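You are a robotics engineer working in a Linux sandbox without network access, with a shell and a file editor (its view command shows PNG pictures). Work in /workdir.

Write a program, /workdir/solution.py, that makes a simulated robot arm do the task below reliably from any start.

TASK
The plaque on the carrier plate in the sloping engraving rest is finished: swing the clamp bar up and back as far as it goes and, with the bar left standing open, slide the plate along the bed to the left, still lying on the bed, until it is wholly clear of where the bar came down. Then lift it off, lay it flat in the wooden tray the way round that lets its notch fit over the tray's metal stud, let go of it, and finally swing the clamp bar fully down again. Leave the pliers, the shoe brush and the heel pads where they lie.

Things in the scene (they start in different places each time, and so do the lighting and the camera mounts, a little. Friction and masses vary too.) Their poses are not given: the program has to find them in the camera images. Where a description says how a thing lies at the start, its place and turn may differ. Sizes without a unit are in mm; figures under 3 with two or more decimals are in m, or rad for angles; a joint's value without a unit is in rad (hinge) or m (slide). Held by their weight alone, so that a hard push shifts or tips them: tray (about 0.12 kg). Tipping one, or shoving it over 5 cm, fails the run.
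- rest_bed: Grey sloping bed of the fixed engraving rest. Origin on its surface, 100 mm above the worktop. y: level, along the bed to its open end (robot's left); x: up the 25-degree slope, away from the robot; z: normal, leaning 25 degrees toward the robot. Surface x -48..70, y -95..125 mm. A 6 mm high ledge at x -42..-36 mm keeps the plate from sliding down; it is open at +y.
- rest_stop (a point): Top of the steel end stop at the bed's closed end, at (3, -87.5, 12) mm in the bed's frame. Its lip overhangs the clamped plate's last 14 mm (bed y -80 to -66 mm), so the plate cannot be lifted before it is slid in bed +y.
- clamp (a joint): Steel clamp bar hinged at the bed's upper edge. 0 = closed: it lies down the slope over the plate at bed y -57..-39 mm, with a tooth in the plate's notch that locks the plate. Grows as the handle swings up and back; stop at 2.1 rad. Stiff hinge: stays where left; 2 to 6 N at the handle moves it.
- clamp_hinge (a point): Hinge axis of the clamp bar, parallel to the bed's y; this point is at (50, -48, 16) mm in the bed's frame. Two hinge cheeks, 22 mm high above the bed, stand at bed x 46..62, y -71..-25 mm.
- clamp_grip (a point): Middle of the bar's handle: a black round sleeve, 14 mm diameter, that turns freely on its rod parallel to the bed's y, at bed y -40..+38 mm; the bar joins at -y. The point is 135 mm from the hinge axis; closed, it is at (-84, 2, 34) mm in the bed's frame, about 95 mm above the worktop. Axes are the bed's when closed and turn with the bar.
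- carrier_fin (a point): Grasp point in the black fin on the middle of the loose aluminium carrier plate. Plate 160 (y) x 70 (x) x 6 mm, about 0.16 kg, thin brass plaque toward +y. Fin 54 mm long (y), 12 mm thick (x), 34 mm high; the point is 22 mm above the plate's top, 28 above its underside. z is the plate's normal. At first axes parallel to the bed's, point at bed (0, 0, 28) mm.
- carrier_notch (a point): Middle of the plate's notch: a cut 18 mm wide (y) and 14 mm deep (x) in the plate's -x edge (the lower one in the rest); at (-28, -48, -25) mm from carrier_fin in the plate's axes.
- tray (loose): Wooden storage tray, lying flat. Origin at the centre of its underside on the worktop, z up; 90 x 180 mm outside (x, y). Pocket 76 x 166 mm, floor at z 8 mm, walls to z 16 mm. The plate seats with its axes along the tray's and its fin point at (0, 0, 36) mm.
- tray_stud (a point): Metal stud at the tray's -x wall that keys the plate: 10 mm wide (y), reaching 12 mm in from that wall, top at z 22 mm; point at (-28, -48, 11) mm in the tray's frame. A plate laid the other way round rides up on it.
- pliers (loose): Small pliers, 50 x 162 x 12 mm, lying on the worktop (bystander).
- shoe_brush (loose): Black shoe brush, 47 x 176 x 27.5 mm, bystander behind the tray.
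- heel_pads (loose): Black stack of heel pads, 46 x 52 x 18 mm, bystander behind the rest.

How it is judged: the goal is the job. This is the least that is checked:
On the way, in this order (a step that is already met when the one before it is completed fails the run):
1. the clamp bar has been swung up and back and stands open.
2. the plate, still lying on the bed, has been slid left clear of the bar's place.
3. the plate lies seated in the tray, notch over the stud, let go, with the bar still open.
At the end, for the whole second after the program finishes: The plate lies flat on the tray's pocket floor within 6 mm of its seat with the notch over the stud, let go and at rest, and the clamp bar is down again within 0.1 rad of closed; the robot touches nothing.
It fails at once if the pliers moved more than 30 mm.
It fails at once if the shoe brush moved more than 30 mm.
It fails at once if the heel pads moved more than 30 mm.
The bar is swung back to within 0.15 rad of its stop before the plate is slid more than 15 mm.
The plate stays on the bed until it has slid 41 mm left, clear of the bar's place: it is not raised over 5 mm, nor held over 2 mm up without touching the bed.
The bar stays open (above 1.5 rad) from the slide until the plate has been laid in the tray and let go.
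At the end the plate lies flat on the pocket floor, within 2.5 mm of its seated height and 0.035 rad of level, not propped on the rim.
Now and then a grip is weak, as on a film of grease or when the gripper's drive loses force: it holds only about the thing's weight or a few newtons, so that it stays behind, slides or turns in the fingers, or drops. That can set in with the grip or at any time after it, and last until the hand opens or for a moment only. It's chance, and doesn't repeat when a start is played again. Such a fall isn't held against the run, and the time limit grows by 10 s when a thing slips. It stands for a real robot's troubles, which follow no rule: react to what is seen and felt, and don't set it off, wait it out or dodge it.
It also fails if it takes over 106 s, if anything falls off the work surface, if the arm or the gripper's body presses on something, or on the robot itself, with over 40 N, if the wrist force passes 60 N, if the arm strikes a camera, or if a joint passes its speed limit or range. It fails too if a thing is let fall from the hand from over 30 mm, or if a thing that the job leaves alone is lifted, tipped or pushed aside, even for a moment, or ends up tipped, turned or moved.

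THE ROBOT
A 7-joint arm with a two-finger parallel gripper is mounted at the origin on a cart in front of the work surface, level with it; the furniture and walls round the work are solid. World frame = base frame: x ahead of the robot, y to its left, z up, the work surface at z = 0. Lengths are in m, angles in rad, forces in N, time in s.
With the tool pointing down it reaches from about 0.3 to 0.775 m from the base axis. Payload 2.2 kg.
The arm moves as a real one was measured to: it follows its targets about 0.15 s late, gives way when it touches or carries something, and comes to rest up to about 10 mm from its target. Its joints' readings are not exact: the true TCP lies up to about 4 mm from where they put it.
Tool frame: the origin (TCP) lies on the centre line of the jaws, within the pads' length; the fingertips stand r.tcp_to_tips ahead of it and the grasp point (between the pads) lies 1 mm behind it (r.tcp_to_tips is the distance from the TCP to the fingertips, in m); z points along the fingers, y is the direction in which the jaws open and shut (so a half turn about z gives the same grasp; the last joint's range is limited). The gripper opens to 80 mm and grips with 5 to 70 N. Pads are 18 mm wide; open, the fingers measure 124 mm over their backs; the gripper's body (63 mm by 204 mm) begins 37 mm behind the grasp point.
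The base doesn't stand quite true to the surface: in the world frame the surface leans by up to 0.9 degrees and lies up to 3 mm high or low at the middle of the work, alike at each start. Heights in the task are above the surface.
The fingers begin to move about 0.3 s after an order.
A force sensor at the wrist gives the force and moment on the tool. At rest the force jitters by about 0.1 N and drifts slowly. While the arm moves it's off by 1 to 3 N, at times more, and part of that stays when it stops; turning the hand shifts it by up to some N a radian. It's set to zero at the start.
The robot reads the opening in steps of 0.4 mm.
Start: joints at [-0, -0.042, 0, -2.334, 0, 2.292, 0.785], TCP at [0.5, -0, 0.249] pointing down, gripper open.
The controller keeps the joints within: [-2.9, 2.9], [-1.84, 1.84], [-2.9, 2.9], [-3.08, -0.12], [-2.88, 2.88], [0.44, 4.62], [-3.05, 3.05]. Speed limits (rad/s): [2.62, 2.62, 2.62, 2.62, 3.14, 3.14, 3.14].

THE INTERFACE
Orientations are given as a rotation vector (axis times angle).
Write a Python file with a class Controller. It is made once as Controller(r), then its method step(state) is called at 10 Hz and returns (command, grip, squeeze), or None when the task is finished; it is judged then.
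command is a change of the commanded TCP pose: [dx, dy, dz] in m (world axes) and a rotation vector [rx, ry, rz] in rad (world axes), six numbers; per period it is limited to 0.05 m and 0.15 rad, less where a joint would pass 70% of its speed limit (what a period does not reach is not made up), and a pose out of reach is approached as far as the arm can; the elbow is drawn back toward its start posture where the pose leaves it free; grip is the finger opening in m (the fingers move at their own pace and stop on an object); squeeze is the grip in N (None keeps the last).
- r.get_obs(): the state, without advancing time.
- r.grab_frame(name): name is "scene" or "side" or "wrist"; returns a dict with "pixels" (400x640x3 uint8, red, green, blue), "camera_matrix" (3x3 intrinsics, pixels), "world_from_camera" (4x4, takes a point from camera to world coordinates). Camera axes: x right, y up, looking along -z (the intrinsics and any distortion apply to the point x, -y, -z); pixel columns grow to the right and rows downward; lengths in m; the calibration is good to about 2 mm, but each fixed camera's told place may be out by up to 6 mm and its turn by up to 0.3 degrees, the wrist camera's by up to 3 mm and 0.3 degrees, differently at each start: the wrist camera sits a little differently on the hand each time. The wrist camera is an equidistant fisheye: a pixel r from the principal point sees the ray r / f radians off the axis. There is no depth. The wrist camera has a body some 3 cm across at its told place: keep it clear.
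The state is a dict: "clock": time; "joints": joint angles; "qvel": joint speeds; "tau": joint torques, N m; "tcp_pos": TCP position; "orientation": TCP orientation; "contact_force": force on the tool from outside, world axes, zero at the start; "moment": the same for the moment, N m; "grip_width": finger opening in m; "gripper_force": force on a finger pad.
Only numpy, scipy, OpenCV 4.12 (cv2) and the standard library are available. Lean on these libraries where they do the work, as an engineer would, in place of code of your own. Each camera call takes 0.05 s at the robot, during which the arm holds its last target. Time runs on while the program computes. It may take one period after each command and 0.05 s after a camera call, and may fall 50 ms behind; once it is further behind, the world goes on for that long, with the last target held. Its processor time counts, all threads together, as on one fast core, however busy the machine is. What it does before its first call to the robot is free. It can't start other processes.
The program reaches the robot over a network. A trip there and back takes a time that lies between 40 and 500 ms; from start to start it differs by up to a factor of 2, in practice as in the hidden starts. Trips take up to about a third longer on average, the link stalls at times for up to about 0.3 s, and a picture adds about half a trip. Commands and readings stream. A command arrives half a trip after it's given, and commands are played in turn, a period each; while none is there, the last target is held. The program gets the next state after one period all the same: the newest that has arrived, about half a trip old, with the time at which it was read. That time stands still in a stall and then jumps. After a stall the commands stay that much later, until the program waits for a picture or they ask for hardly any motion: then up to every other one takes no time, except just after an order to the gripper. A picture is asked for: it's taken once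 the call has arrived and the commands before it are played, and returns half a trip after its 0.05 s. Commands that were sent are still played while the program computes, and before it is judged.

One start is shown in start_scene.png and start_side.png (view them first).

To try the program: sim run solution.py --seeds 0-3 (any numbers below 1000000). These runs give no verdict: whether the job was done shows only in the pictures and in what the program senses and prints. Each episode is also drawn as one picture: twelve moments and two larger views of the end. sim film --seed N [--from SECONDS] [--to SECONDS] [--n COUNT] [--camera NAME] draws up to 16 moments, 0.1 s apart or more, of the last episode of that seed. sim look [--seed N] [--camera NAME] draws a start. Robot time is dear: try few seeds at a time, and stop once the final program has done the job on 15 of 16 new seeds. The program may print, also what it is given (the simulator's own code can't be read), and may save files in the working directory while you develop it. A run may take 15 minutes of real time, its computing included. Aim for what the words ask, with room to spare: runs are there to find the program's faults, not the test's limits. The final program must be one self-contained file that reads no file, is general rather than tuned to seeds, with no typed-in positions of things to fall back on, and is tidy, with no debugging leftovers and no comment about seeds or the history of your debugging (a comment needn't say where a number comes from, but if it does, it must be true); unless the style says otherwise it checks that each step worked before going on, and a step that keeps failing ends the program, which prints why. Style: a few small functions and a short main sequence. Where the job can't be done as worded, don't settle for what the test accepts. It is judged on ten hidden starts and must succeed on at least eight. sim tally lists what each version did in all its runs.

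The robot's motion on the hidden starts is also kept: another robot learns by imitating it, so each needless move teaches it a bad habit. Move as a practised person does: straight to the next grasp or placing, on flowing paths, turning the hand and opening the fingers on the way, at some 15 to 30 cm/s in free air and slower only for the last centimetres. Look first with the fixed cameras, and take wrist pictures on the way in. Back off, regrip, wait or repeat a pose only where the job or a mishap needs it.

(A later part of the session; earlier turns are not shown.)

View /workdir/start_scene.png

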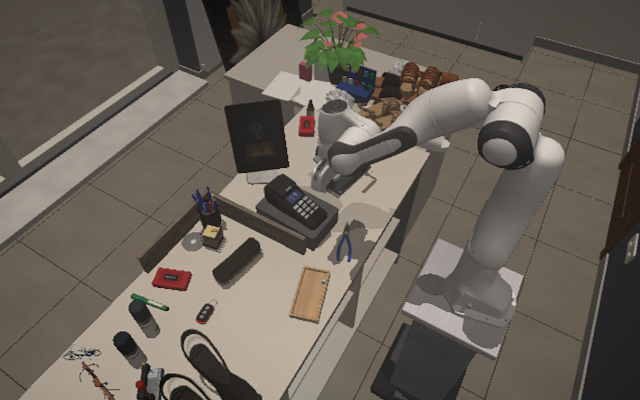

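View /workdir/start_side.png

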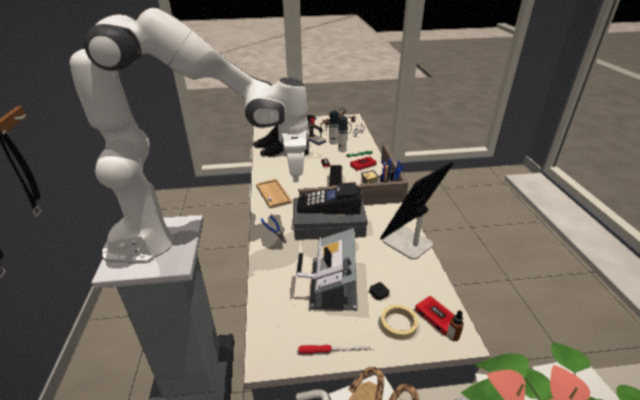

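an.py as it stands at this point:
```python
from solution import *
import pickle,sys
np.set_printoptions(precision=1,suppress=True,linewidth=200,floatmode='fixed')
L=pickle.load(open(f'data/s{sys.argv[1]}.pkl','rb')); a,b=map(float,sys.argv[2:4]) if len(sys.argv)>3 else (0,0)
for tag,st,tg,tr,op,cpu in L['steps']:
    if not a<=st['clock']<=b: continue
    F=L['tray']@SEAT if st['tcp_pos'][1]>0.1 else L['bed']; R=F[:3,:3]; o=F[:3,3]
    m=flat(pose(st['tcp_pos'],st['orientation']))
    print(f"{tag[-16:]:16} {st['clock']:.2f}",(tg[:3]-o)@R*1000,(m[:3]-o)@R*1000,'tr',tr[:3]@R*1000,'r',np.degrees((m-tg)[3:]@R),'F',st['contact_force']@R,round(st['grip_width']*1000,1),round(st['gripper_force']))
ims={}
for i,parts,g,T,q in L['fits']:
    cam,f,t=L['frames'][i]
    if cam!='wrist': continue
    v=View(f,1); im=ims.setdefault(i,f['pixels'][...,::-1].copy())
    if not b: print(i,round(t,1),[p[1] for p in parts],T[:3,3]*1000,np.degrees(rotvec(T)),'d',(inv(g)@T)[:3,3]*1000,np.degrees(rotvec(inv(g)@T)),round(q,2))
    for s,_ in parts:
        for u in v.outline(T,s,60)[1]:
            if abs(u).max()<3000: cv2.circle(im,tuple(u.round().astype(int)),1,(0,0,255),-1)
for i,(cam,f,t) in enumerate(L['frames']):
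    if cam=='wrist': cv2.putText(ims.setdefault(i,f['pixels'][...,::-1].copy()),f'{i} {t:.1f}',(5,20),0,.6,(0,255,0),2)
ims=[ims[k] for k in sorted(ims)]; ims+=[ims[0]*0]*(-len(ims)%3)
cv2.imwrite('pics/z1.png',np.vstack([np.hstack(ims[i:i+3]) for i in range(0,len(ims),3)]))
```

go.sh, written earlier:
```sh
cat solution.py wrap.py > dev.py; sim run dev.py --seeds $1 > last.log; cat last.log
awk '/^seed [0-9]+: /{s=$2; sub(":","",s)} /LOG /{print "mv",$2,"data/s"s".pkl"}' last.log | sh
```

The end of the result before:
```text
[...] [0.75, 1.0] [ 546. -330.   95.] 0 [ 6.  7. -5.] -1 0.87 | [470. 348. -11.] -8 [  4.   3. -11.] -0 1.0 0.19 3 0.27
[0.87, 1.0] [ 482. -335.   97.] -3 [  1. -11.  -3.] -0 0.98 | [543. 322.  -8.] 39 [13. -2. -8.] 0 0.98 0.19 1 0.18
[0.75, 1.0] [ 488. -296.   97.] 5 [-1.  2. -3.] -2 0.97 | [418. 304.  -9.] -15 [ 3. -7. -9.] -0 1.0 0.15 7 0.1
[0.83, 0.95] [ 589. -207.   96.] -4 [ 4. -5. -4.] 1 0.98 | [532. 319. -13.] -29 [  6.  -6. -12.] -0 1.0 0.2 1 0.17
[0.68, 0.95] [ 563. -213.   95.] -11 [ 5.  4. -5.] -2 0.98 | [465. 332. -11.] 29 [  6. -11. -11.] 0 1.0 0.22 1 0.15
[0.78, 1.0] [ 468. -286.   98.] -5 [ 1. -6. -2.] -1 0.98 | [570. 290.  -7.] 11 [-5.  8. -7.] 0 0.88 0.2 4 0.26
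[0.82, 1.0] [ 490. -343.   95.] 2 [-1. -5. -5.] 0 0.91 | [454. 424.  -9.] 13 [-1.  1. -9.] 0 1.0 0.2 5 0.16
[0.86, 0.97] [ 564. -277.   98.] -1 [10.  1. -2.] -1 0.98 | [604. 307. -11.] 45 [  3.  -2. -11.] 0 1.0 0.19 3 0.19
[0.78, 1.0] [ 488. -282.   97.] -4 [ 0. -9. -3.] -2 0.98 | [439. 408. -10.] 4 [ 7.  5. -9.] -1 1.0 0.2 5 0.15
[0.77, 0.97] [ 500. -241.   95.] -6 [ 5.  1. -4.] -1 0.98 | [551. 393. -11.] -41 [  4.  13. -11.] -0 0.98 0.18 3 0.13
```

```bash
cd /workdir; sh go.sh 14-17; python3 sm.py 14 15 16 17; sh go.sh 10 "('follow_arc',2),('slide_out',1),('lay_in_tray/travel',4),('follow_arc',10)"; python3 sm.py 10; python3 an.py 10 >/dev/null
```

View /workdir/pics/z1.png

```text
seed 14: ran (34.13 s, 0.15 s of it while the program computed)
  peaks (forces smoothed over 0.04 s; joint_speed as a share of its limit): {'wrist_N': 18.4, 'joint_speed': 0.63}
  printed:
    Done: the plate lies in the tray and the clamp is closed.
    LOG /workdir/data/run_14248245609950.pkl
seed 15: ran (32.94 s, 0.05 s of it while the program computed)
  peaks (forces smoothed over 0.04 s; joint_speed as a share of its limit): {'wrist_N': 16.64, 'joint_speed': 0.7}
  printed:
    Done: the plate lies in the tray and the clamp is closed.
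    LOG /workdir/data/run_14255974741647.pkl
seed 16: ran (35.49 s, 0.15 s of it while the program computed)
  peaks (forces smoothed over 0.04 s; joint_speed as a share of its limit): {'wrist_N': 16.46, 'joint_speed': 0.59}
  printed:
    Done: the plate lies in the tray and the clamp is closed.
    LOG /workdir/data/run_14250814238128.pkl
seed 17: ran (33.15 s, 0.07 s of it while the program computed)
  peaks (forces smoothed over 0.04 s; joint_speed as a share of its limit): {'wrist_N': 15.93, 'joint_speed': 0.7}
  printed:
    Done: the plate lies in the tray and the clamp is closed.
    LOG /workdir/data/run_14249480069377.pkl
seed 14 drawn, picture: /workdir/pics/film_43_14.png
seed 15 drawn, picture: /workdir/pics/film_43_15.png
seed 16 drawn, picture: /workdir/pics/film_43_16.png
seed 17 drawn, picture: /workdir/pics/film_43_17.png
4 run
== seed 14 rest [ 535.3 -209.5   98.2] 9 tray [443.9 231.9  -6.6] -40 maxcpu 0.06 shares [0.98, 0.97, 0.98, 0.99, 1.0, 1.0, 0.6, 1.0, 0.6]
   grasp@5.6(10) [-83.6   0.9  33.8] | swingF 16 | end [132.7   0.5 122.5] F9 | grasp@13.1(10) [ 1.6  3.0 27.2] | 
   slide dx -0.0..2.9 dz -1.2..0.1 dy 41 Fz 1..12 | hover(14) | seat [-1.2  0.0  5.2] F[-0.8 -0.1  6.1] | grasp@27.7(10) [133.8   0.6 120.6] | swingF 16 | end [-85.3   1.0  29.8] F18
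   final plate [-1.2  0.6  0.8] [ 0.1  0.2 -0.1]
== seed 15 rest [ 473.1 -223.6   98.2] -9 tray [437.2 318.8  -6.5] 32 maxcpu 0.04 shares [0.95, 1.0, 0.97, 0.93, 1.0, 1.0, 0.57, 1.0, 0.62]
   grasp@5.0(10) [-82.5   1.2  33.2] | swingF 17 | end [136.3  -0.5 122.5] F10 | grasp@12.4(10) [ 1.7  3.6 24.9] | 
   slide dx -0.7..0.1 dz -0.9..0.0 dy 37 Fz 0..8 | hover(3) | seat [-1.1 -1.3  6.8] F[-1.8 -1.6  5.2] | grasp@26.6(11) [135.3   1.9 122.9] | swingF 15 | end [-81.0   3.6  32.2] F18
   final plate [-0.4 -1.3  1.2] [-0.5 -0.3 -0.2]
== seed 16 rest [ 584.0 -294.8  100.6] -3 tray [533.2 368.6  -6.2] 18 maxcpu 0.07 shares [0.91, 1.0, 0.96, 1.0, 1.0, 1.0, 0.6, 1.0, 0.68]
   grasp@5.5(10) [-81.3   1.7  34.0] | swingF 16 | end [133.7   2.0 123.0] F9 | grasp@12.9(10) [ 0.5  2.9 27.8] | 
   slide dx 0.0..4.3 dz -0.7..0.1 dy 30 Fz -1..9 | hover(12) | seat [-2.4 -0.8  5.4] F[0.2 1.3 5.3] | grasp@29.1(10) [135.3   1.9 121.9] | swingF 17 | end [-84.1   1.6  30.6] F15
   final plate [-2.2 -0.8  0.9] [-0.0  0.0  0.3]
== seed 17 rest [ 456.1 -335.5  100.7] -2 tray [502.4 281.7  -5.7] 9 maxcpu 0.05 shares [0.97, 0.85, 0.93, 0.94, 1.0, 1.0, 0.57, 1.0, 0.6]
   grasp@5.0(9) [-81.6   0.4  33.1] | swingF 15 | end [133.7   0.6 121.3] F8 | grasp@12.4(9) [ 1.6  2.6 26.8] | 
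   slide dx -0.1..2.3 dz -1.2..0.2 dy 42 Fz -4..8 | hover(3) | seat [-1.1 -0.4  5.1] F[-1.2 -1.4  2.2] | grasp@26.9(9) [135.3   1.5 122.4] | swingF 13 | end [-83.9   1.2  32.8] F15
   final plate [-0.0  0.1  0.9] [-0.1 -0.2 -0.9]
seed 10: ran (55.24 s, 0.35 s of it while the program computed)
  peaks (forces smoothed over 0.04 s; joint_speed as a share of its limit): {'wrist_N': 16.27, 'joint_speed': 0.69}
  printed:
    INJECT ['follow_arc', 0] 5.5
    The bar stands at -0.00 rad: taking its handle again.
    INJECT ['slide_out', 0] 18.5
    The plate is not where it should be: looking for it.
    INJECT ['lay_in_tray/travel', 0] 25.4
    The plate is not where it should be: looking for it.
    INJECT ['follow_arc', 0] 44.7
    The bar stands at 0.72 rad: taking its handle again.
    Done: the plate lies in the tray and the clamp is closed.
    LOG /workdir/data/run_14319068838517.pkl
seed 10 drawn, picture: /workdir/pics/film_44_10.png
1 run
== seed 10 rest [ 517.6 -316.4   96.8] -7 tray [429.8 344.1  -9.7] -15 maxcpu 0.31 shares [0.98, 0.97, 0.95, 0.95, 0.95, 0.93, 0.62, 0.03, 0.2]
   grasp@5.3(10) [-81.2   1.3  34.3] | grasp@10.9(10) [-81.5   2.0  35.5] | swingF 15 | end [135.6   1.4 123.1] F15 | grasp@18.4(10) [ 1.7  2.3 26.6] | 
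   slide dx -0.4..0.0 dz -0.6..0.0 dy 2 Fz -2..1 | grasp@23.2(10) [-0.1  3.5 29.9] | 
   slide dx -0.2..3.0 dz -1.1..0.0 dy 36 Fz 1..12 | grasp@30.2(10) [ 3.5 85.4 24.7] | hover(4) | seat [ 0.4 -0.2  5.5] F[ 0.2 -1.3  0.7] | grasp@43.7(10) [135.9   1.2 120.9] | grasp@50.1(10) [-38.2   2.4 118.7] | end [-82.3   1.2  33.8] F18
   WEAK [(6.3, 13.2, 32), (19.1, 14.0, 0), (45.3, 14.0, 3)] ... [(19.1, 14.0, 0), (45.3, 14.0, 3)] 3
   final plate [0.6 0.4 0.9] [-0.2 -0.1 -1.2]
```

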